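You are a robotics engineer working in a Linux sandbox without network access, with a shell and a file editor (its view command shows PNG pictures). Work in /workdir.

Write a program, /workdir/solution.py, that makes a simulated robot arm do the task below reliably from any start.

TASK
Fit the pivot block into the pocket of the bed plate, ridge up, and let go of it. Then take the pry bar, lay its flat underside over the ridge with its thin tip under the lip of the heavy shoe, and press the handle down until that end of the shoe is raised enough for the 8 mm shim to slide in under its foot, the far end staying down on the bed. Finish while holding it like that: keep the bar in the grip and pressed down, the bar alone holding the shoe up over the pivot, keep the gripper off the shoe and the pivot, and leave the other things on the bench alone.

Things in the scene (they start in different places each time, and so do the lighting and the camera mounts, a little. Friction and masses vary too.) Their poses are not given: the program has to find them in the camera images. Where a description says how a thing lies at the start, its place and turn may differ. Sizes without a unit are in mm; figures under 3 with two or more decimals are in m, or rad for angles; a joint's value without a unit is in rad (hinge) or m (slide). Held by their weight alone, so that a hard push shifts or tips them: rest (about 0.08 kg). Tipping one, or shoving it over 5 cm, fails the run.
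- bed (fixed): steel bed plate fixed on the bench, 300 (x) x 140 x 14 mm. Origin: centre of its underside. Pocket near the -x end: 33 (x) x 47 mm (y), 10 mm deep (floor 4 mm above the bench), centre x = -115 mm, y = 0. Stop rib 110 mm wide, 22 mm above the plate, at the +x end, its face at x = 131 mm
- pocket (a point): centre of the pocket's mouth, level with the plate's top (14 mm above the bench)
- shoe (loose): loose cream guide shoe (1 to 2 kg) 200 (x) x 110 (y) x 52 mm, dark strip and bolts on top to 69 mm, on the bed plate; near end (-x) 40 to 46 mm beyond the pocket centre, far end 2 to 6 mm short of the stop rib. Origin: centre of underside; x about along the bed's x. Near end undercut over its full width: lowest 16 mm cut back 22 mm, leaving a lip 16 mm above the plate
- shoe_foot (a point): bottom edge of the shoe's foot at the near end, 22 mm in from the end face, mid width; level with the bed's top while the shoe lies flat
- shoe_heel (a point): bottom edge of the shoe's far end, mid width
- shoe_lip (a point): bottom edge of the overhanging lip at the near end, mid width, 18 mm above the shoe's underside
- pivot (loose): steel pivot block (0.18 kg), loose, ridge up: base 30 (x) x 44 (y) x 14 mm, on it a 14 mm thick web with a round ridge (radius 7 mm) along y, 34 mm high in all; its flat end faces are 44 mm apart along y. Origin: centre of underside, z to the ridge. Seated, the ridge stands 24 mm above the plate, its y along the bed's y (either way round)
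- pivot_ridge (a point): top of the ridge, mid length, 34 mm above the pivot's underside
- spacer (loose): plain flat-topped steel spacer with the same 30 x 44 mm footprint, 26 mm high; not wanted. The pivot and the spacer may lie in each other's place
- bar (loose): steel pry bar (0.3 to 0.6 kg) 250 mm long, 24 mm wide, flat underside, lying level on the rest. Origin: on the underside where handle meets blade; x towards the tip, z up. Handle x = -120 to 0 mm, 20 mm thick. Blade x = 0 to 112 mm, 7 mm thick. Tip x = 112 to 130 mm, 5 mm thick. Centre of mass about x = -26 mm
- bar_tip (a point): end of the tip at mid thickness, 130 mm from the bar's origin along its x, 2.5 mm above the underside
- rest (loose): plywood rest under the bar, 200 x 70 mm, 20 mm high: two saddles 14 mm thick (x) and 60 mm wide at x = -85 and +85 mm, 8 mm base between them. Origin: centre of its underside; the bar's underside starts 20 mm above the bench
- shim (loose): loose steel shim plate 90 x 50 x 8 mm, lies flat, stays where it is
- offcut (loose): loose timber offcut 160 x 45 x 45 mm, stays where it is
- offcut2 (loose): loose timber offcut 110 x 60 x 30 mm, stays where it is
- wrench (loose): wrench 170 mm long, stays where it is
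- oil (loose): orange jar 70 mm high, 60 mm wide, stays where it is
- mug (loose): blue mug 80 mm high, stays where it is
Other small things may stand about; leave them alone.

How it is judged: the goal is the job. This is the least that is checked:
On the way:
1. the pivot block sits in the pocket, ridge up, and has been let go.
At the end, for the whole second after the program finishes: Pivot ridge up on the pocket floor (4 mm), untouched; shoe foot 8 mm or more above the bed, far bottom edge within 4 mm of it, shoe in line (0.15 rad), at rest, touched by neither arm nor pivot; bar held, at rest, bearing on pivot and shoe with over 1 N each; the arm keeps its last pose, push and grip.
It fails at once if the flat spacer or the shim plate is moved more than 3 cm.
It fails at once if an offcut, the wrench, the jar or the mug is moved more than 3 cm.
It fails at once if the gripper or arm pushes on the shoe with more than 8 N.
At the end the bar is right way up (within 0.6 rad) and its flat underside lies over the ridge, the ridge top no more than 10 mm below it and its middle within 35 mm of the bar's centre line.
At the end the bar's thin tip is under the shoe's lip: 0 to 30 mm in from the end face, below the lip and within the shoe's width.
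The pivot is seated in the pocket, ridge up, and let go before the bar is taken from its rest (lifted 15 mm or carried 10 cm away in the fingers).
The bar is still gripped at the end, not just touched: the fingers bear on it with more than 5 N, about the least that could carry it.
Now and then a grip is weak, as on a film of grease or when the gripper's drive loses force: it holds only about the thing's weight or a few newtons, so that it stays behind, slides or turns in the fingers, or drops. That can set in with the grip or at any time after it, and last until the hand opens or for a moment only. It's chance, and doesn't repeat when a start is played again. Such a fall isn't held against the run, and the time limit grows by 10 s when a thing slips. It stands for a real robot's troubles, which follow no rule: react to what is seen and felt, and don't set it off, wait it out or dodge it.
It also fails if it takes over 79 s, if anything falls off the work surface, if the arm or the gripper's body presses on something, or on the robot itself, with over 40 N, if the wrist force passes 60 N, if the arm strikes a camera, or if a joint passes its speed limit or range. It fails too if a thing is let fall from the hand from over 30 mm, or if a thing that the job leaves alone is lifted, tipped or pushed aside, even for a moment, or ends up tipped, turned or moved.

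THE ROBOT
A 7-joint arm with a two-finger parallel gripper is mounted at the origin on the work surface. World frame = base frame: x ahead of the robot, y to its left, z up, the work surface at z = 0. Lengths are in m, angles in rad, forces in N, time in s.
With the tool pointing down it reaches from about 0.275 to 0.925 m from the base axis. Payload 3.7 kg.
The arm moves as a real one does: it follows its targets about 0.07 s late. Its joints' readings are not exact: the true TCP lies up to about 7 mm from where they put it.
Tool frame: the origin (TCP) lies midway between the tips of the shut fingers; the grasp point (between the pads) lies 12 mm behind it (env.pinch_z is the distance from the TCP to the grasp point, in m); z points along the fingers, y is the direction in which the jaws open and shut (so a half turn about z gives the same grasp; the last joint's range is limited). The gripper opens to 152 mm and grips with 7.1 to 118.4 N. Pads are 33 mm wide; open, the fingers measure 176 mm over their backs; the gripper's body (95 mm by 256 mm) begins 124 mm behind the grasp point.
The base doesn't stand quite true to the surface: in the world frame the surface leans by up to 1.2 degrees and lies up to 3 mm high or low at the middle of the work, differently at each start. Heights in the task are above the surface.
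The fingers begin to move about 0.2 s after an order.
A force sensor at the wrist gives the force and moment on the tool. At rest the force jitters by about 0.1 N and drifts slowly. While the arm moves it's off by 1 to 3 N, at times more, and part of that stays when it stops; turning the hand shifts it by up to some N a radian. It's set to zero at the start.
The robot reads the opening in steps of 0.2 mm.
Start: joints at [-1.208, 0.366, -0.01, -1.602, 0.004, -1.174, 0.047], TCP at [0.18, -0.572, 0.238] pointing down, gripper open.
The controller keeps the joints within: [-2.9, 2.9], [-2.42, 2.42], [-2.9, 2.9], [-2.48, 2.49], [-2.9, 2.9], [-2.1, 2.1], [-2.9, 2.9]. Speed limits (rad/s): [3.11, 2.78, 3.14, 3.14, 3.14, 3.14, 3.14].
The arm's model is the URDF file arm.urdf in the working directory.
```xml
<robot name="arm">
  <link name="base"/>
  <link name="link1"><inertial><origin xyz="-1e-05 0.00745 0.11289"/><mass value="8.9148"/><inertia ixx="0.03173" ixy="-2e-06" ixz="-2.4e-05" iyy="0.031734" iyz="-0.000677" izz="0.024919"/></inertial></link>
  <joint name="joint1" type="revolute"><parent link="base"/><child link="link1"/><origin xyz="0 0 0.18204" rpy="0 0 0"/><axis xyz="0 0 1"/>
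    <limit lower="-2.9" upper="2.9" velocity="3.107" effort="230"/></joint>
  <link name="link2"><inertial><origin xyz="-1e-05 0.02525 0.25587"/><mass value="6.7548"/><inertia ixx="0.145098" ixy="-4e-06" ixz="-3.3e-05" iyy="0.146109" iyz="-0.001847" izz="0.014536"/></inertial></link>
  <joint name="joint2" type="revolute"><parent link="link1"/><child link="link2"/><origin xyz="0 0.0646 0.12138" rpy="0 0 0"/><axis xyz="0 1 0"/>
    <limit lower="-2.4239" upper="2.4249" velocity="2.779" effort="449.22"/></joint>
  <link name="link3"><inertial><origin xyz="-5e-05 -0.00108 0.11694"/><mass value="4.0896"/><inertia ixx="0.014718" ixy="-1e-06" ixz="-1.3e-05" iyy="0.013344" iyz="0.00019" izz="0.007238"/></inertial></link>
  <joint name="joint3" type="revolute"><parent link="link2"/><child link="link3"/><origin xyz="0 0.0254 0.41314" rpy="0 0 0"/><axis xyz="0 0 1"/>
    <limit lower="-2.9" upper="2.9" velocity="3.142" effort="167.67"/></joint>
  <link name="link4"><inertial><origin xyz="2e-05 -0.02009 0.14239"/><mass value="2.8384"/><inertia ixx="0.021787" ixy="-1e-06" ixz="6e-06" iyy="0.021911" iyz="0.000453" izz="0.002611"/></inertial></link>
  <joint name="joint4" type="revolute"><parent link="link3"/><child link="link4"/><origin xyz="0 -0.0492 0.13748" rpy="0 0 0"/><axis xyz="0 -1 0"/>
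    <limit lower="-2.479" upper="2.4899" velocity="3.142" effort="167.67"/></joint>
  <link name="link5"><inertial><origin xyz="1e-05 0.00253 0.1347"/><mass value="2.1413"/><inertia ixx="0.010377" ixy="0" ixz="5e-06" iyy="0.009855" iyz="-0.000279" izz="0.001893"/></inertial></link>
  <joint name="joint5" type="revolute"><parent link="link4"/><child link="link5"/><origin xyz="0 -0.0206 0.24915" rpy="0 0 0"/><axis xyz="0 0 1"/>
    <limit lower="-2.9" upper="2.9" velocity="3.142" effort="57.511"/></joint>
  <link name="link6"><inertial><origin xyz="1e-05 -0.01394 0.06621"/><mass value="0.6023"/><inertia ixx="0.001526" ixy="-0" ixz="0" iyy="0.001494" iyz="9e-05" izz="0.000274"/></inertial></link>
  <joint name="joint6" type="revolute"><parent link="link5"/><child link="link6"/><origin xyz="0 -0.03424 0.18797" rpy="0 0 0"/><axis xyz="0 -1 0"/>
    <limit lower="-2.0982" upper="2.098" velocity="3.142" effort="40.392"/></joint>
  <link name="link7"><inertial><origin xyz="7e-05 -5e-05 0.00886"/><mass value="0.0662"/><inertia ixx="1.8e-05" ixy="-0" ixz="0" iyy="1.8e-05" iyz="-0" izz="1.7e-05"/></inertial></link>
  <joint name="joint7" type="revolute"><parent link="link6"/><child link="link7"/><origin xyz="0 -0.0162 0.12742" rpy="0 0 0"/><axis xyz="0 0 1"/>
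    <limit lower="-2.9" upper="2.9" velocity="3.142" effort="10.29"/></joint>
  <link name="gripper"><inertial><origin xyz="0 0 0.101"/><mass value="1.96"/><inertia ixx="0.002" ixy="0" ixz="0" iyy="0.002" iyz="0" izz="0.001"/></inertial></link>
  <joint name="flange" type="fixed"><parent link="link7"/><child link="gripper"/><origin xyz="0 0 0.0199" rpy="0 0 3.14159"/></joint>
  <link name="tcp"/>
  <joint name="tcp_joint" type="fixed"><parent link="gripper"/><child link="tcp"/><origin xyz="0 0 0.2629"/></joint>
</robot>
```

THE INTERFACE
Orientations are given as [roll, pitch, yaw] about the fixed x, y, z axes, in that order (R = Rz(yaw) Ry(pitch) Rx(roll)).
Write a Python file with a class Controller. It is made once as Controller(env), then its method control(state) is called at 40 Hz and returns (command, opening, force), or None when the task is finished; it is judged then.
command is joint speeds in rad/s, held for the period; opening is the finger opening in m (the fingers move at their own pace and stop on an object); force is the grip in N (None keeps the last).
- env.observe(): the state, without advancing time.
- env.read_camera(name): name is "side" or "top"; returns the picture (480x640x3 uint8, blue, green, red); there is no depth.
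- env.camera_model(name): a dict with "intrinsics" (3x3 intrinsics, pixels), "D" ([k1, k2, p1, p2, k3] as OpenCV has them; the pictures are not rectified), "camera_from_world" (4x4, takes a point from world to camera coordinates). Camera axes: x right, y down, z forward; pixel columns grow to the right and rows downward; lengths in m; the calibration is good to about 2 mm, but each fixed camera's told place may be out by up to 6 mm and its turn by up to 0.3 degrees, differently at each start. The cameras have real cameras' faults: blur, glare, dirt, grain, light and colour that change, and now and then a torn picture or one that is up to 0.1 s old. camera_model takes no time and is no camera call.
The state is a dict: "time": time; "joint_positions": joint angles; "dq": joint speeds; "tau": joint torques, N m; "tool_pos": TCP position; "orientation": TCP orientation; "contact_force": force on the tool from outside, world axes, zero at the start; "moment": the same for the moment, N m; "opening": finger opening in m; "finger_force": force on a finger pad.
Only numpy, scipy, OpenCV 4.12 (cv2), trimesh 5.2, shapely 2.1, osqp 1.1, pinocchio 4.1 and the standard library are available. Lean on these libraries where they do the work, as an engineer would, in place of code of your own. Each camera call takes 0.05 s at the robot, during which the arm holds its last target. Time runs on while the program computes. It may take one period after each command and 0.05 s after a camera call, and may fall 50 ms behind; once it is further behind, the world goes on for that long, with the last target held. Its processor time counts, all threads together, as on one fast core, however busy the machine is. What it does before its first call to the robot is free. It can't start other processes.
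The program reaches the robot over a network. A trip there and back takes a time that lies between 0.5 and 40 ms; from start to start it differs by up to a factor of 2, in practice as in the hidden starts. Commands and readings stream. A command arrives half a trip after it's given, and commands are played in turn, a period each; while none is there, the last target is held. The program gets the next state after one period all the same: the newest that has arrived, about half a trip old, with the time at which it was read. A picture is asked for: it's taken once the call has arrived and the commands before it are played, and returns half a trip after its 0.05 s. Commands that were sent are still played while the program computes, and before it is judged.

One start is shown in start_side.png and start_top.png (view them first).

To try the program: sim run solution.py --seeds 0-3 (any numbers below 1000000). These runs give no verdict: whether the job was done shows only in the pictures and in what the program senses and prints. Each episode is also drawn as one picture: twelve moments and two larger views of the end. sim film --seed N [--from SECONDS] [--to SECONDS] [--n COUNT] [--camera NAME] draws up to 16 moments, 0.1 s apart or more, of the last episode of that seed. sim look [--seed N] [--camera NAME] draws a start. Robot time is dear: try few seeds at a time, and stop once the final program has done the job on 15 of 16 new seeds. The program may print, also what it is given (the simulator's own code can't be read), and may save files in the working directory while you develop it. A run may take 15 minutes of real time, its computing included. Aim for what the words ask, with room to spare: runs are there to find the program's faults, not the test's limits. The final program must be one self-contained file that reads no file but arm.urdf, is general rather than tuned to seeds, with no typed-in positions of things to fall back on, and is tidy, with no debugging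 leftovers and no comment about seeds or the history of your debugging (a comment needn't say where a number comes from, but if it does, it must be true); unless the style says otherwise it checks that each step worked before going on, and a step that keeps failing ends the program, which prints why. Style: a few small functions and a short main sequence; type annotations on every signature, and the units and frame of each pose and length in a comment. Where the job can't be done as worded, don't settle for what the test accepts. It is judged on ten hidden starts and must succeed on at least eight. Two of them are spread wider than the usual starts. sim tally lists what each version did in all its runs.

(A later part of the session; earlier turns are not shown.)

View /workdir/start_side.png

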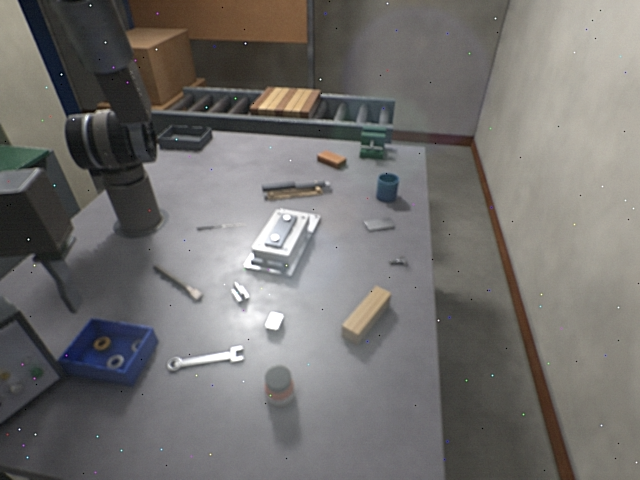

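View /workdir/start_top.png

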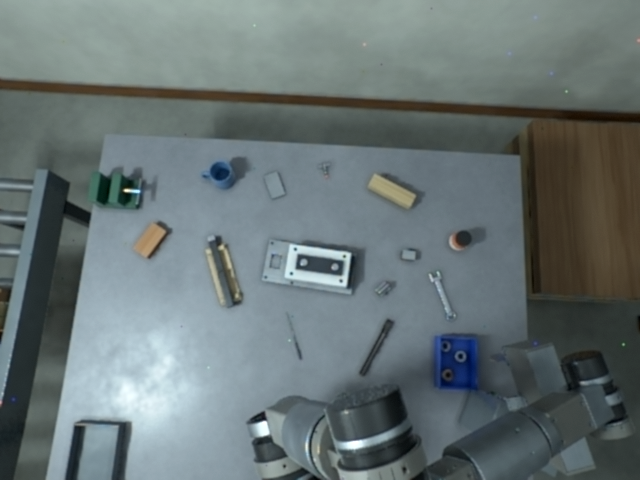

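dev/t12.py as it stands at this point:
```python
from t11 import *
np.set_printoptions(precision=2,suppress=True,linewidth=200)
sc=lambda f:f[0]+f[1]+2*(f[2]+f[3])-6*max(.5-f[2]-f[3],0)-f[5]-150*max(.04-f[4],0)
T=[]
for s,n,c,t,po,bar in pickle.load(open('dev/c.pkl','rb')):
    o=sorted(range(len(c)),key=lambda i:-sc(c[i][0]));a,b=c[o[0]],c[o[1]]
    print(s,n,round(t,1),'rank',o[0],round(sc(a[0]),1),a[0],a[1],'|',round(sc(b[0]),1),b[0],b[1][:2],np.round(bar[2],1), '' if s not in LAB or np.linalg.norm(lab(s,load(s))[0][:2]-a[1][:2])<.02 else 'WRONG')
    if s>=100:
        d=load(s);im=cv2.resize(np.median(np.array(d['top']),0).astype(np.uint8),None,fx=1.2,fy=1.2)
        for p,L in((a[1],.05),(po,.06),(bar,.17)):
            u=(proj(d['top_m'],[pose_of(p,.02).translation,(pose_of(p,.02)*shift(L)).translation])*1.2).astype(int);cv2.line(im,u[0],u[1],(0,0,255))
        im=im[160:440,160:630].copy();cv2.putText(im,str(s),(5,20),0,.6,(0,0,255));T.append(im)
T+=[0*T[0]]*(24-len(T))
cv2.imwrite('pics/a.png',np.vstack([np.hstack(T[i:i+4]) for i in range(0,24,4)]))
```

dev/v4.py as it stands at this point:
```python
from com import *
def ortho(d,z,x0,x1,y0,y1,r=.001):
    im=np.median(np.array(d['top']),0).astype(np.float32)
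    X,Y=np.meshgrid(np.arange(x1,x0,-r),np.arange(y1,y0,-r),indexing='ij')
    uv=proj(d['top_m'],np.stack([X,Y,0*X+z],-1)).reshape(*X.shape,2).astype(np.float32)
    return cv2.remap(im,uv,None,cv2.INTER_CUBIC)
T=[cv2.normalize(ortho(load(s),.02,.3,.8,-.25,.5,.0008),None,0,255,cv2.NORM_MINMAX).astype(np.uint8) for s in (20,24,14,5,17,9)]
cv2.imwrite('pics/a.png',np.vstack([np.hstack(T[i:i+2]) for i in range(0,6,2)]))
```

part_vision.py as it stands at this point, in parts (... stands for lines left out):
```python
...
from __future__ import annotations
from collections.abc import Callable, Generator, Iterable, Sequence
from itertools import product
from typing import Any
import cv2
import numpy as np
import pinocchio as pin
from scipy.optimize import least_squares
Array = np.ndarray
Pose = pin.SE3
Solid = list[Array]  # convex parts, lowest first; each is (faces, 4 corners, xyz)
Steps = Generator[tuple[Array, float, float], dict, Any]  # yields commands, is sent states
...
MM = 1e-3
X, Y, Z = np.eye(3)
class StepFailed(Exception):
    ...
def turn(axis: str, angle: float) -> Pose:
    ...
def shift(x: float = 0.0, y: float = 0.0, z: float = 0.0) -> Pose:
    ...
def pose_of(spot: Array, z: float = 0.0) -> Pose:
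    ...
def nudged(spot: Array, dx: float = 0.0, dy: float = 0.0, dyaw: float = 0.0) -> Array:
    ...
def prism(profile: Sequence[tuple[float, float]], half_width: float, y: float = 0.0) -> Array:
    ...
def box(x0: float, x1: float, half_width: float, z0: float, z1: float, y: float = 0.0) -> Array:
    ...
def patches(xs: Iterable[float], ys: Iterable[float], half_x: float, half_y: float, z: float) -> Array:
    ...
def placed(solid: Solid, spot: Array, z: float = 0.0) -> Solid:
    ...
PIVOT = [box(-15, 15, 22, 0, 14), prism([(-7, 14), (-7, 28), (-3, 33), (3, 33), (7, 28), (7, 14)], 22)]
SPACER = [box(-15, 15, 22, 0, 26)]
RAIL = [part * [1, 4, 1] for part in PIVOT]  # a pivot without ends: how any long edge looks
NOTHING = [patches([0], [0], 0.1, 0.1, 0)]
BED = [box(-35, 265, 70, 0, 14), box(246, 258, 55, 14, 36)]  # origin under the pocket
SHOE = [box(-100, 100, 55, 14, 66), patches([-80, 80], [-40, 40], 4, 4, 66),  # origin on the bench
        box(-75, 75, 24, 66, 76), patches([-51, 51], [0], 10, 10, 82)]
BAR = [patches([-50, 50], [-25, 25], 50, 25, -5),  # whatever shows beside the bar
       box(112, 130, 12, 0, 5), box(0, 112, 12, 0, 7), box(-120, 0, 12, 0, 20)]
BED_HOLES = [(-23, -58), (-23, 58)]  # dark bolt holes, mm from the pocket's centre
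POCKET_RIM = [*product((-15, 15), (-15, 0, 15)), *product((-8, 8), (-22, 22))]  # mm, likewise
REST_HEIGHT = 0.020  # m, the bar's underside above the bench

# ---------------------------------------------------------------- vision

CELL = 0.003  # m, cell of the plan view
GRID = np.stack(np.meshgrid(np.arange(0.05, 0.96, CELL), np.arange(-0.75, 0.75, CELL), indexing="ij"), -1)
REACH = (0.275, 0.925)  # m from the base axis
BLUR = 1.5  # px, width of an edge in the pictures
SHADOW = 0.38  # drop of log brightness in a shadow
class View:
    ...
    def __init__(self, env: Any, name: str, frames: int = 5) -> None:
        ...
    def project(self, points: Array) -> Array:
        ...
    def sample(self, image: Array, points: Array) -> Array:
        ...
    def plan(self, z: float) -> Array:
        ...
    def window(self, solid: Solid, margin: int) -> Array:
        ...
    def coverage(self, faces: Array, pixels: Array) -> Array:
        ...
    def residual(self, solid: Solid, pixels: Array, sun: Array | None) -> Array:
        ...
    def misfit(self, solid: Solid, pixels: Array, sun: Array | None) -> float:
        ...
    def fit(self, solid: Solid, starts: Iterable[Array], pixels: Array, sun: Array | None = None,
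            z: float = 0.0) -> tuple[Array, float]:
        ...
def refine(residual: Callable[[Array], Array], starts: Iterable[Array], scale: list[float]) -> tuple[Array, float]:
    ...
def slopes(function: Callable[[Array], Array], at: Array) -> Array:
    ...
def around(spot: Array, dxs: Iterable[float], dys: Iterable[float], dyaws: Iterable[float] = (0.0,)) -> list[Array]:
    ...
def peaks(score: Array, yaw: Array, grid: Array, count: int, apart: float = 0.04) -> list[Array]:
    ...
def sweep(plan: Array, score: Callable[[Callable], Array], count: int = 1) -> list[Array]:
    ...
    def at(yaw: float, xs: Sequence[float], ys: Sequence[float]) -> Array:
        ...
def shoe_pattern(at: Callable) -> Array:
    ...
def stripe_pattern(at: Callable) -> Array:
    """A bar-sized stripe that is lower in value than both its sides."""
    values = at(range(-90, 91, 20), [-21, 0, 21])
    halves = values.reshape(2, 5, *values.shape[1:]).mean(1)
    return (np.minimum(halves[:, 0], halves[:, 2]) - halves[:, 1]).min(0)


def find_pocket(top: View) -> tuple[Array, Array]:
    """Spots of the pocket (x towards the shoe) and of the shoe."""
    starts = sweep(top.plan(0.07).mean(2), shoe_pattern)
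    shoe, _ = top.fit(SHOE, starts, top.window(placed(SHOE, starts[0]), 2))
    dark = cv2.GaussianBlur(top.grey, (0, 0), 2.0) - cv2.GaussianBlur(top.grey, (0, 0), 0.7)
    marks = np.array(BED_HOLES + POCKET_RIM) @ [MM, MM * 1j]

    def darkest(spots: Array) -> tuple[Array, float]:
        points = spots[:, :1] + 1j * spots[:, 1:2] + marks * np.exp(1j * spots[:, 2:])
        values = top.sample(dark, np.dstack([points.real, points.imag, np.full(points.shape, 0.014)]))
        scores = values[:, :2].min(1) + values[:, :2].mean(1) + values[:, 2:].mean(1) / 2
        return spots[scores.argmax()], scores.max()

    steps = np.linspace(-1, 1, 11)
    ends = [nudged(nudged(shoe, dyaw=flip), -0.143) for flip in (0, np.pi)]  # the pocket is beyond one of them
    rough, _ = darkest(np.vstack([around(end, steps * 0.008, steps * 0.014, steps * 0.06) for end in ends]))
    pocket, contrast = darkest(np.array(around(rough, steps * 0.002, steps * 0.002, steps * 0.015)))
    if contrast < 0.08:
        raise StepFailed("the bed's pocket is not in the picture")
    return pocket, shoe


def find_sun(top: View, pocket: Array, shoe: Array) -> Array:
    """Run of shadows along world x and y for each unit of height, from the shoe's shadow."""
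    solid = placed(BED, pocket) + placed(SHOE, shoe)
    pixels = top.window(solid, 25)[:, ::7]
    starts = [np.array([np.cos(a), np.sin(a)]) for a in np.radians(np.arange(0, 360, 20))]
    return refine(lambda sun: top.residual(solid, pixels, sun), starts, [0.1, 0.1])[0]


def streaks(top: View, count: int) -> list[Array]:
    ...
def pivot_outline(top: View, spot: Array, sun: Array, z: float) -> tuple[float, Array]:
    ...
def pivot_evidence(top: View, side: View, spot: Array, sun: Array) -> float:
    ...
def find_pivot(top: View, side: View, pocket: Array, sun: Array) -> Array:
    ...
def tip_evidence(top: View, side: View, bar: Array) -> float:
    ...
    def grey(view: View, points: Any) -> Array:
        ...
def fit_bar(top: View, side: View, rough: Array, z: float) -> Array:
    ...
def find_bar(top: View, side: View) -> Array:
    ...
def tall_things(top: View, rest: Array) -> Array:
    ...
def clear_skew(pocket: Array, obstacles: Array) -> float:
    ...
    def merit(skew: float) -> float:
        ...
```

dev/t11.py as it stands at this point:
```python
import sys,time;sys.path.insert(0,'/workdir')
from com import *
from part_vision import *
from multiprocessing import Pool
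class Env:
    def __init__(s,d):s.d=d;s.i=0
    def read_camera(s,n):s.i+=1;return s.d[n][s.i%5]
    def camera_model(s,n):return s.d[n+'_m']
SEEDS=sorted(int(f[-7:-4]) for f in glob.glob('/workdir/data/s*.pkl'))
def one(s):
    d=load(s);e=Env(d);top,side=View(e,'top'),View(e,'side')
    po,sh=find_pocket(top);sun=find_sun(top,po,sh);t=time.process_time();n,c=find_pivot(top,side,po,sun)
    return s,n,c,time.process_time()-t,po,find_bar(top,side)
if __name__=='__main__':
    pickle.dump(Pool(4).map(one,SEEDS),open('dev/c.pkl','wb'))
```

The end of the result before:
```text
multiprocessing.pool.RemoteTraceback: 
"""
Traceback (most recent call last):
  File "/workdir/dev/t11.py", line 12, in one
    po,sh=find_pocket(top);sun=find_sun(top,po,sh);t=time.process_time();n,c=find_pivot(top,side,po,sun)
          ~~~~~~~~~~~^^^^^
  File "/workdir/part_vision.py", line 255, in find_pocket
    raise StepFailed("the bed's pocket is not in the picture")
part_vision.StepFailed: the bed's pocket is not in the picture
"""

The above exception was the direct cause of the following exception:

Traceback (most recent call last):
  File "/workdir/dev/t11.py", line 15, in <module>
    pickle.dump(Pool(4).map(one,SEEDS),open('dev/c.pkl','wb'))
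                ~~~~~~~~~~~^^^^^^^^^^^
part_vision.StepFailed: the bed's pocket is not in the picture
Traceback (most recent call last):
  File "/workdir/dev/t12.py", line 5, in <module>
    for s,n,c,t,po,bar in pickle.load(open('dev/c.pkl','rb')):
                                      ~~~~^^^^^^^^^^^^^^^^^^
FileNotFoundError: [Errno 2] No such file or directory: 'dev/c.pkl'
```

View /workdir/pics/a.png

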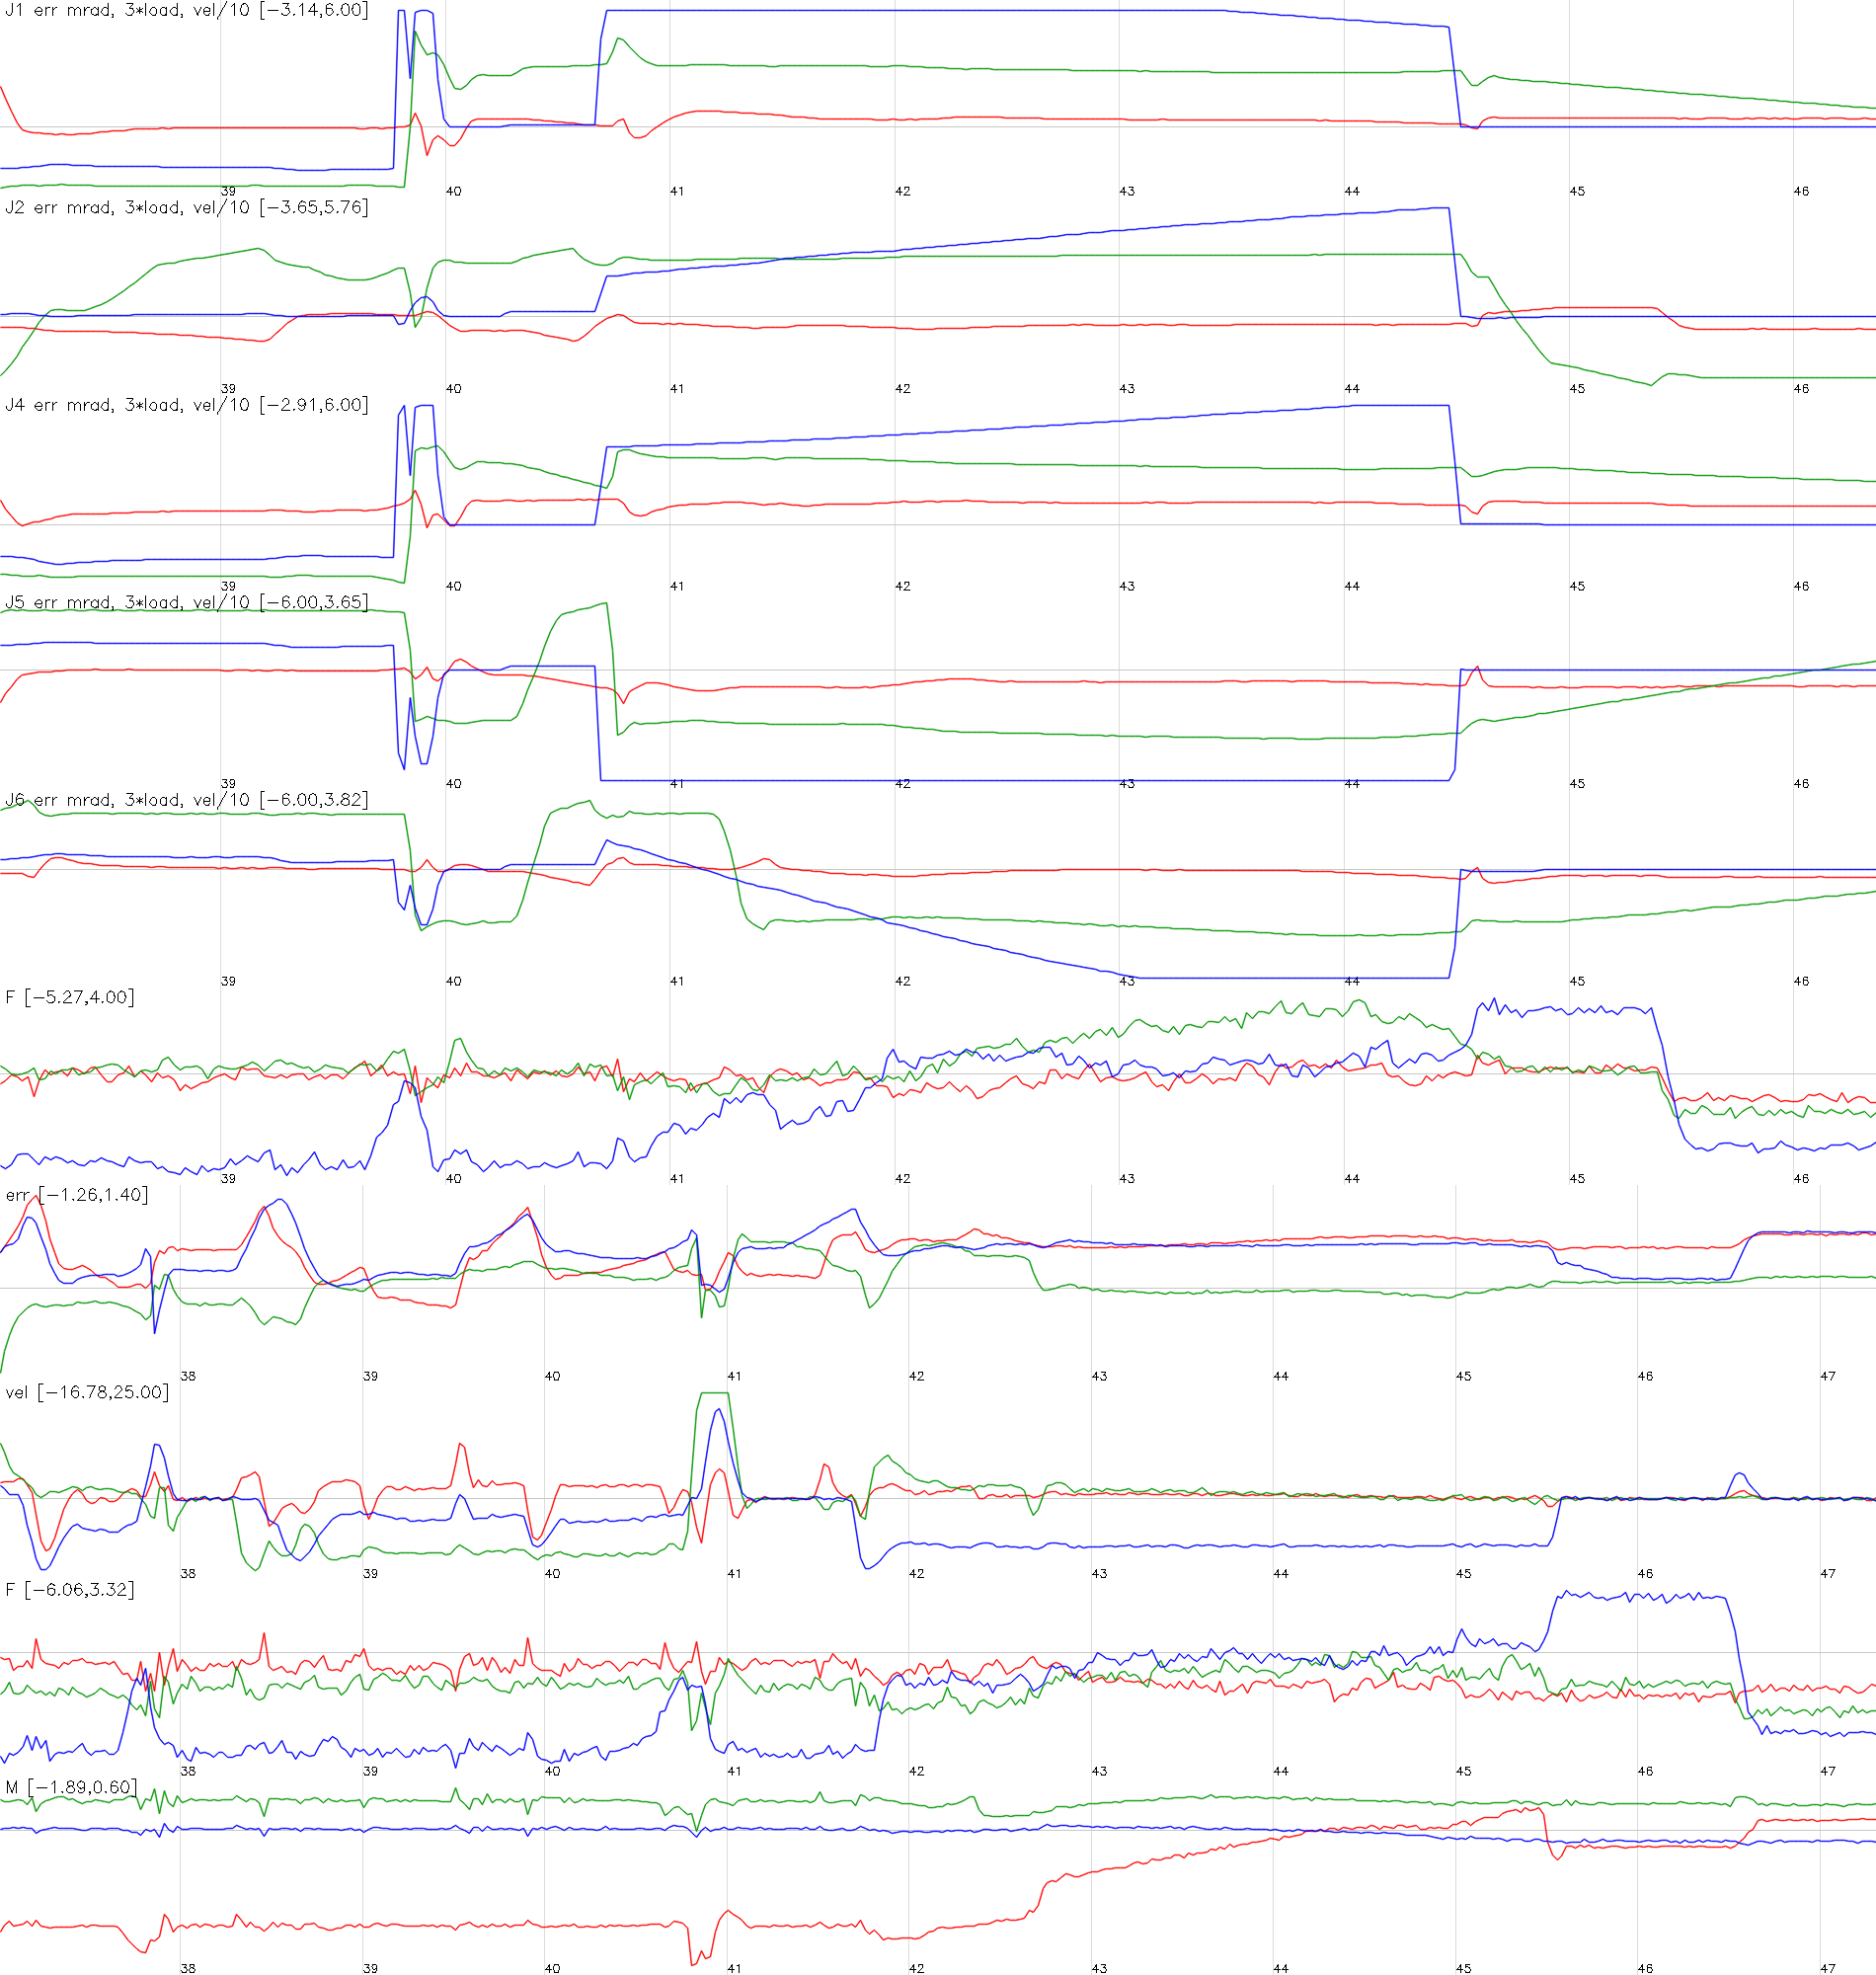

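```bash
cd /workdir; sed -i 's/    if contrast < 0.08:/    top.contrast=contrast\n    if contrast < 0.0:/' part_vision.py; cat > dev/t13.py <<'E'
from t11 import *
T=[]
for s in SEEDS[24:]:
    e=Env(load(s));top=View(e,'top');po,sh=find_pocket(top);print(s,round(float(top.contrast),2),po.round(2),sh.round(2))
    if top.contrast<.25:T.append(cv2.resize((np.exp(top.image)-20).astype(np.uint8)[100:420,100:560],None,fx=2,fy=2))
cv2.imwrite('pics/a.png',np.hstack(T[:2]))
E
python3 dev/t13.py
```

View /workdir/pics/a.png

```text
100 0.39 [0.61 0.05 4.44] [ 0.57 -0.09  1.31]
101 0.48 [0.6  0.08 4.77] [ 0.61 -0.06  1.62]
102 0.42 [0.46 0.08 4.59] [ 0.45 -0.07  1.45]
103 0.49 [0.55 0.08 4.92] [ 0.58 -0.06  1.79]
104 0.4 [0.51 0.08 4.48] [ 0.48 -0.06  1.34]
105 0.41 [0.59 0.12 4.71] [ 0.58 -0.02  1.57]
106 0.39 [0.68 0.15 4.69] [0.67 0.   1.54]
107 0.47 [0.49 0.1  4.85] [ 0.5  -0.04  1.73]
108 0.43 [ 0.61 -0.01  4.62] [ 0.59 -0.16  1.49]
109 0.45 [0.64 0.14 4.61] [ 0.63 -0.    1.48]
110 0.4 [0.68 0.09 4.72] [ 0.68 -0.05  1.58]
111 0.01 [0.85 0.58 3.26] [0.7  0.59 0.04]
112 0.45 [0.6  0.07 4.43] [ 0.56 -0.07  1.27]
113 0.49 [0.59 0.16 4.78] [0.6  0.02 1.62]
114 0.47 [0.55 0.02 4.83] [ 0.57 -0.12  1.69]
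115 0.35 [0.52 0.02 4.91] [ 0.55 -0.12  1.76]
116 0.32 [ 0.48 -0.02  4.98] [ 0.51 -0.16  1.84]
117 0.55 [0.57 0.06 4.63] [ 0.56 -0.09  1.47]
118 0.37 [0.59 0.12 4.54] [ 0.56 -0.03  1.41]
119 0.33 [0.56 0.08 4.5 ] [ 0.52 -0.06  1.34]
120 0.48 [0.66 0.12 4.8 ] [ 0.68 -0.03  1.66]
121 0.49 [0.49 0.15 4.76] [0.5  0.01 1.61]
122 0.41 [0.49 0.12 4.53] [ 0.47 -0.02  1.38]
123 0.43 [ 0.58 -0.05  4.53] [ 0.56 -0.19  1.37]
```

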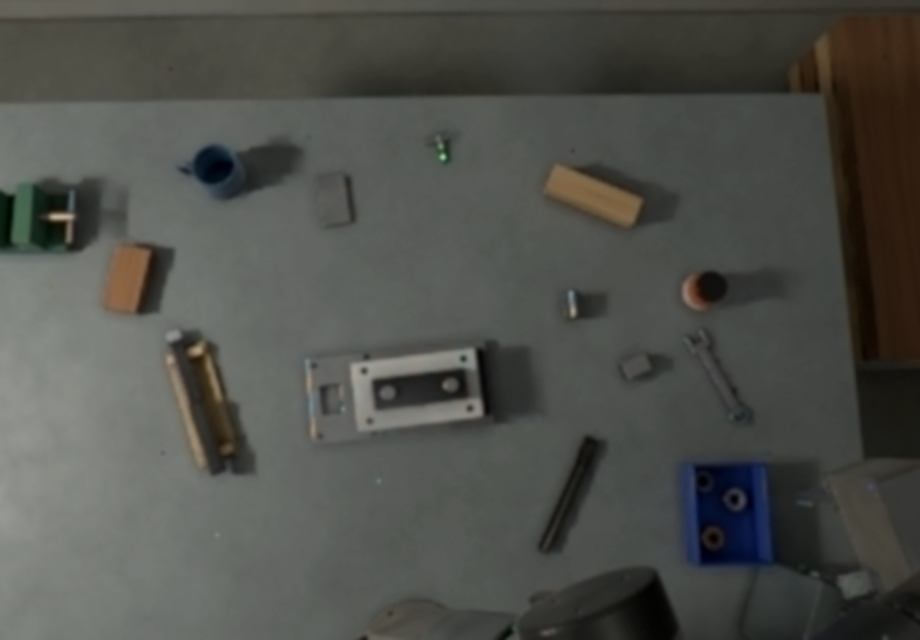

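```bash
cd /workdir; python3 - <<'E'
s=open('part_vision.py').read()
a=s.index("def find_pocket");b=s.index("def find_sun")
s=s[:a]+'''def pocket_beside(top: View, shoe: Array) -> tuple[float, Array]:
    """Contrast and spot of the best match for the bed's holes and pocket beyond either end of a shoe."""
    dark = cv2.GaussianBlur(top.grey, (0, 0), 2.0) - cv2.GaussianBlur(top.grey, (0, 0), 0.7)
    marks = np.array(BED_HOLES + POCKET_RIM) @ [MM, MM * 1j]

    def darkest(spots: Array) -> tuple[float, Array]:
        points = spots[:, :1] + 1j * spots[:, 1:2] + marks * np.exp(1j * spots[:, 2:])
        values = top.sample(dark, np.dstack([points.real, points.imag, np.full(points.shape, PLATE)]))
        scores = values[:, :2].min(1) + values[:, :2].mean(1) + values[:, 2:].mean(1) / 2
        return scores.max(), spots[scores.argmax()]

    steps = np.linspace(-1, 1, 11)
    ends = [nudged(nudged(shoe, dyaw=flip), -0.143) for flip in (0, np.pi)]
    _, rough = darkest(np.vstack([around(end, steps * 0.008, steps * 0.014, steps * 0.06) for end in ends]))
    return darkest(np.array(around(rough, steps * 0.002, steps * 0.002, steps * 0.015)))


def find_pocket(top: View) -> tuple[Array, Array]:
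    """Spots of the pocket (x towards the shoe) and of the shoe."""
    found = []
    for start in sweep(top.plan(0.07).mean(2), shoe_pattern, 5):
        pixels = top.window(placed(SHOE, start), 2)[:, ::2]
        shoe, misfit = top.fit(SHOE, [start], pixels)
        contrast, pocket = pocket_beside(top, shoe)
        found.append((contrast * (top.misfit(placed(NOTHING, shoe), pixels, None) - misfit), pocket, shoe))
    evidence, pocket, shoe = max(found, key=lambda f: f[0])
    top.contrast = sorted(round(float(f[0]), 2) for f in found)
    if evidence < 0.15:
        raise StepFailed("the bed's pocket is not in the picture")
    return pocket, shoe


'''+s[b:]
s=s.replace("REST_HEIGHT = ","PLATE = 0.014  # m, the bed's top above the bench\nREST_HEIGHT = ")
open('part_vision.py','w').write(s)
E
sed -i 's/    return s,n,c,time/    print(top.contrast[-2:],end="")\n    return s,n,c,time/' dev/t11.py
export OPENBLAS_NUM_THREADS=1; python3 -u dev/t11.py; echo; python3 dev/t12.py
```

View /workdir/pics/a.png

```text
[0.06, 0.89][0.15, 0.24][0.1, 0.92][0.06, 0.88][0.1, 0.81][0.05, 0.64][0.09, 0.75][0.06, 0.93][0.05, 0.91][0.12, 1.07][0.1, 0.31][0.06, 0.94][0.05, 0.89][0.06, 0.83][0.05, 0.73][0.03, 0.73][0.09, 0.75][0.1, 0.85][0.11, 0.74][0.04, 0.87][0.06, 0.85][0.05, 0.83][0.09, 0.9][0.07, 0.87][0.05, 0.79][0.12, 0.95][0.06, 0.59][0.16, 0.84][0.08, 0.89][0.03, 0.77][0.09, 0.91][0.05, 0.74][0.14, 0.71][0.21, 0.74][0.05, 0.8][0.09, 0.84][0.08, 0.6][0.02, 0.98][0.09, 0.69][0.02, 0.68][0.3, 1.0][0.04, 0.88][0.1, 0.62][0.06, 0.69][0.35, 0.75][0.1, 0.93][0.3, 0.9][0.04, 0.73]
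0 35 2.7 rank 1 12.2 [3.75 2.73 1.52 1.38 0.31 0.08] [ 0.55 -0.4  -1.27] | 3.5 [1.5  1.72 0.02 0.9  0.08 1.55] [ 0.2  -0.21] 5.7 
1 44 2.4 rank 0 6.1 [2.96 0.92 0.95 0.19 0.13 0.09] [ 0.39 -0.31  1.21] | 0.3 [ 1.11  2.1  -0.08  0.4   0.04  1.73] [0.54 0.53] 0.2 
2 34 2.3 rank 0 10.0 [4.61 1.55 1.77 0.24 0.34 0.17] [ 0.58 -0.3  -1.32] | 2.8 [0.94 2.08 0.06 0.75 0.14 1.88] [ 0.2  -0.21] 5.8 
3 30 2.7 rank 0 6.1 [3.03 1.02 0.58 0.5  0.11 0.12] [ 0.57 -0.26 -0.07] | 4.3 [2.97 1.4  0.26 0.26 0.1  1.11] [0.54 0.51] 5.7 
4 27 2.5 rank 1 9.7 [4.06 2.15 1.15 0.7  0.15 0.23] [ 0.49 -0.28  1.31] | 4.4 [2.   1.71 0.1  0.71 0.08 0.94] [ 0.18 -0.22] 6.1 
5 36 3.0 rank 0 7.4 [3.35 2.07 0.1  0.89 0.05 0.03] [ 0.54 -0.28  0.51] | 1.6 [1.23 0.69 0.25 0.18 0.04 0.74] [0.8  0.36] 6.1 
6 35 2.7 rank 0 8.3 [3.04 1.76 0.72 1.12 0.11 0.16] [ 0.51 -0.24  0.89] | 4.3 [2.2  1.29 0.5  0.1  0.08 0.34] [ 0.19 -0.22] 0.4 
7 33 2.7 rank 4 4.6 [1.85 1.25 0.22 0.52 0.11 0.02] [ 0.45 -0.28  0.71] | 1.9 [1.   0.98 0.09 0.42 0.07 1.16] [ 0.32 -0.28] 5.8 
8 27 2.0 rank 1 7.1 [2.76 1.23 0.8  0.84 0.08 0.13] [ 0.62 -0.25  0.65] | 5.3 [1.9  2.04 0.11 1.1  0.14 1.06] [ 0.19 -0.22] 0.5 
9 36 2.8 rank 1 10.5 [3.87 2.6  1.24 0.93 0.2  0.28] [ 0.6  -0.31  1.3 ] | 0.9 [1.03 0.21 0.2  0.14 0.16 0.09] [0.74 0.09] 5.9 
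10 30 2.2 rank 0 9.5 [4.17 1.36 1.04 1.   0.07 0.1 ] [ 0.5  -0.37  0.77] | 2.4 [1.   0.91 0.59 0.19 0.1  1.09] [ 0.78 -0.27] 6.1 
11 38 3.1 rank 1 9.0 [2.86 2.67 0.91 0.89 0.11 0.12] [ 0.34 -0.42 -1.19] | 0.0 [1.35 0.78 0.42 0.06 0.06 2.88] [ 0.79 -0.28] 0.6 
12 31 2.1 rank 1 7.5 [3.33 1.72 0.39 0.95 0.1  0.22] [ 0.48 -0.31  0.31] | -0.2 [ 2.87  1.16 -0.11  0.24  0.03  0.81] [0.63 0.46] 6.2 
13 40 2.5 rank 0 6.6 [2.92 1.6  0.77 0.32 0.17 0.13] [ 0.5  -0.34 -1.32] | -0.5 [ 1.48  0.7   0.1  -0.01  0.04  0.49] [ 0.2 -0.2] 6.1 
14 34 2.4 rank 0 9.3 [4.17 1.81 0.85 0.83 0.07 0.08] [ 0.49 -0.42  0.69] | 3.1 [ 2.3   0.07  1.23 -0.24  0.12  1.24] [ 0.71 -0.21] 0.3 
15 39 2.4 rank 0 9.3 [2.97 2.18 0.62 1.49 0.07 0.06] [ 0.43 -0.34 -0.33] | -0.3 [ 1.06  0.96 -0.06  0.44  0.07  2.31] [ 0.12 -0.69] 0.0 
16 36 2.9 rank 2 6.2 [2.81 1.67 0.42 0.49 0.17 0.05] [ 0.45 -0.38  0.55] | 3.8 [1.56 1.64 0.18 0.85 0.09 1.44] [ 0.19 -0.22] 6.2 
17 32 2.3 rank 4 4.4 [1.93 1.18 0.98 0.09 0.26 0.83] [ 0.36 -0.35 -1.49] | 4.0 [1.15 1.29 0.55 0.3  0.12 0.1 ] [ 0.74 -0.25] 5.7 
18 35 2.6 rank 3 5.5 [2.12 1.48 0.63 0.37 0.14 0.1 ] [ 0.42 -0.31  1.47] | 3.1 [0.99 1.06 0.01 0.56 0.15 0.13] [ 0.84 -0.07] 6.2 
19 31 2.1 rank 2 9.3 [2.9  2.23 0.68 1.53 0.11 0.24] [ 0.35 -0.24 -0.09] | 1.5 [0.87 0.85 0.3  0.17 0.19 1.03] [ 0.86 -0.04] 6.0 
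20 29 2.0 rank 2 7.0 [2.26 1.84 0.37 1.16 0.06 0.1 ] [ 0.5  -0.3   0.43] | 0.3 [ 0.41  0.58 -0.02  0.35  0.18  0.41] [ 0.52 -0.52] 0.2 
22 31 2.0 rank 0 9.5 [3.55 1.79 0.91 1.21 0.21 0.08] [ 0.45 -0.46 -0.89] | 5.8 [2.28 1.31 0.67 0.78 0.1  0.69] [ 0.19 -0.21] 6.0 
23 38 2.0 rank 0 9.6 [3.19 2.18 0.96 1.21 0.12 0.12] [ 0.49 -0.44 -0.41] | 4.7 [1.85 1.78 0.22 1.02 0.13 1.41] [ 0.19 -0.21] 5.8 
24 34 1.8 rank 0 10.2 [3.53 2.25 1.14 1.75 0.14 1.34] [ 0.51 -0.29 -0.03] | 0.6 [1.91 1.05 0.03 0.07 0.15 0.18] [0.54 0.53] 6.0 
100 33 2.2 rank 1 5.6 [2.65 0.8  0.78 0.37 0.12 0.13] [ 0.47 -0.25  0.42] | 4.6 [2.4  1.32 0.41 0.18 0.08 0.31] [ 0.19 -0.22] 0.1 
101 33 1.9 rank 0 10.2 [3.78 1.84 1.17 1.16 0.12 0.08] [ 0.51 -0.47  0.58] | -1.6 [ 2.1   1.22 -0.45  0.25  0.13  0.31] [ 0.65 -0.51] 6.2 
102 43 2.1 rank 0 10.0 [3.39 2.32 0.88 1.58 0.1  0.68] [ 0.43 -0.44 -0.31] | -1.6 [ 3.33  0.29 -0.2   0.03  0.06  0.89] [0.79 0.36] 0.7 
103 29 2.1 rank 3 7.0 [1.79 2.46 0.47 0.93 0.13 0.03] [ 0.36 -0.42 -0.1 ] | 3.3 [1.67 0.65 0.71 0.1  0.21 0.64] [0.48 0.07] 6.2 
104 36 2.6 rank 0 10.7 [4.02 3.03 1.86 0.18 0.33 0.43] [ 0.52 -0.36 -1.32] | 4.7 [1.7  1.91 0.15 1.05 0.12 1.32] [ 0.19 -0.21] 0.1 
105 37 2.7 rank 1 8.1 [3.15 1.55 0.9  0.82 0.09 0.03] [ 0.46 -0.43  0.7 ] | 1.8 [ 1.66  0.93  0.44 -0.08  0.2   0.67] [ 0.2 -0.2] 0.3 
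106 36 2.5 rank 0 10.6 [3.91 2.56 1.46 0.78 0.32 0.4 ] [ 0.58 -0.33  1.21] | 2.8 [ 1.89  0.82  0.93 -0.23  0.08  1.36] [ 0.79 -0.28] 5.8 
107 36 3.0 rank 0 10.7 [3.61 2.27 1.14 1.28 0.19 0.01] [ 0.55 -0.38 -1.26] | 5.2 [2.74 1.25 0.69 0.17 0.1  0.47] [ 0.19 -0.22] 6.1 
108 36 2.8 rank 2 9.5 [2.61 2.3  0.89 1.54 0.12 0.22] [ 0.34 -0.41  0.65] | 4.8 [1.14 2.63 0.2  1.55 0.15 2.44] [ 0.19 -0.21] 6.1 
109 35 2.7 rank 0 12.3 [4.02 2.89 1.83 1.07 0.29 0.38] [ 0.49 -0.43 -1.58] | 1.3 [ 1.58  0.78  0.42 -0.06  0.25  0.93] [ 0.85 -0.05] 6.3 
110 37 2.8 rank 0 7.8 [3.21 1.72 0.96 0.65 0.14 0.35] [ 0.5  -0.29 -0.5 ] | 3.2 [1.47 1.09 0.2  0.53 0.11 0.81] [ 0.3  -0.27] 0.0 
111 33 2.1 rank 0 12.4 [4.31 2.55 1.48 1.32 0.24 0.05] [ 0.56 -0.28 -1.48] | 4.9 [1.45 1.78 0.29 0.94 0.21 0.76] [ 0.19 -0.22] 0.3 
112 31 1.9 rank 0 10.3 [3.25 2.3  0.69 1.7  0.08 0.02] [ 0.52 -0.37 -0.01] | -0.1 [ 1.11  0.46 -0.03  0.21  0.26  0.1 ] [ 0.28 -0.47] 6.1 
113 29 1.8 rank 0 10.1 [3.57 2.65 1.3  0.63 0.19 0.01] [ 0.46 -0.37 -1.16] | 3.2 [0.78 1.6  0.11 0.99 0.13 1.35] [ 0.2  -0.21] 0.0 
114 40 1.9 rank 1 9.6 [3.12 2.61 0.61 1.47 0.07 0.27] [ 0.33 -0.3  -0.27] | 3.8 [1.76 1.13 0.61 0.68 0.23 1.68] [0.48 0.01] 5.9 
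115 32 2.7 rank 0 9.0 [3.3  1.98 0.73 1.21 0.11 0.12] [ 0.48 -0.41  0.76] | -1.7 [ 2.26  1.29 -0.1  -0.08  0.06  0.8 ] [ 0.19 -0.2 ] 6.0 
116 39 3.0 rank 1 5.3 [2.46 1.17 0.61 0.35 0.21 0.3 ] [ 0.47 -0.34  0.94] | 2.0 [ 1.22  1.42 -0.01  0.92  0.14  2.42] [ 0.4  -0.04] 0.3 
117 29 2.4 rank 5 4.9 [1.48 2.27 0.14 1.16 0.14 1.47] [ 0.19 -0.21  1.1 ] | 4.4 [2.08 1.03 0.7  0.3  0.24 0.71] [ 0.63 -0.28] 3.3 
118 36 1.8 rank 1 6.1 [3.55 0.9  0.94 0.12 0.1  0.47] [ 0.39 -0.33 -0.62] | 2.0 [1.16 0.96 0.39 0.24 0.06 1.37] [ 0.79 -0.29] 0.2 
119 37 1.8 rank 1 9.4 [3.23 1.76 1.18 1.1  0.14 0.11] [ 0.5  -0.33  1.51] | 4.9 [1.94 1.56 0.46 0.33 0.08 0.17] [ 0.19 -0.2 ] 0.4 
120 35 2.5 rank 0 9.8 [3.72 2.06 1.59 0.52 0.33 0.24] [ 0.61 -0.35 -1.29] | 5.9 [2.81 2.1  0.14 1.2  0.07 1.72] [ 0.19 -0.22] 0.1 
121 34 2.3 rank 0 10.8 [3.69 2.04 1.48 1.09 0.28 0.09] [ 0.66 -0.27 -1.28] | 5.3 [2.69 2.04 0.11 0.8  0.08 1.22] [ 0.18 -0.22] 0.2 
122 34 2.5 rank 2 10.4 [3.44 2.21 1.36 1.04 0.38 0.02] [ 0.56 -0.38  1.63] | 2.7 [1.36 1.12 0.25 0.45 0.16 1.19] [ 0.31 -0.27] 0.2 
123 38 2.8 rank 0 12.9 [4.51 2.93 1.86 1.16 0.35 0.63] [ 0.35 -0.31  1.15] | 0.7 [ 1.3   0.97  0.5  -0.04  0.09  2.21] [ 0.51 -0.03] 5.8
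```

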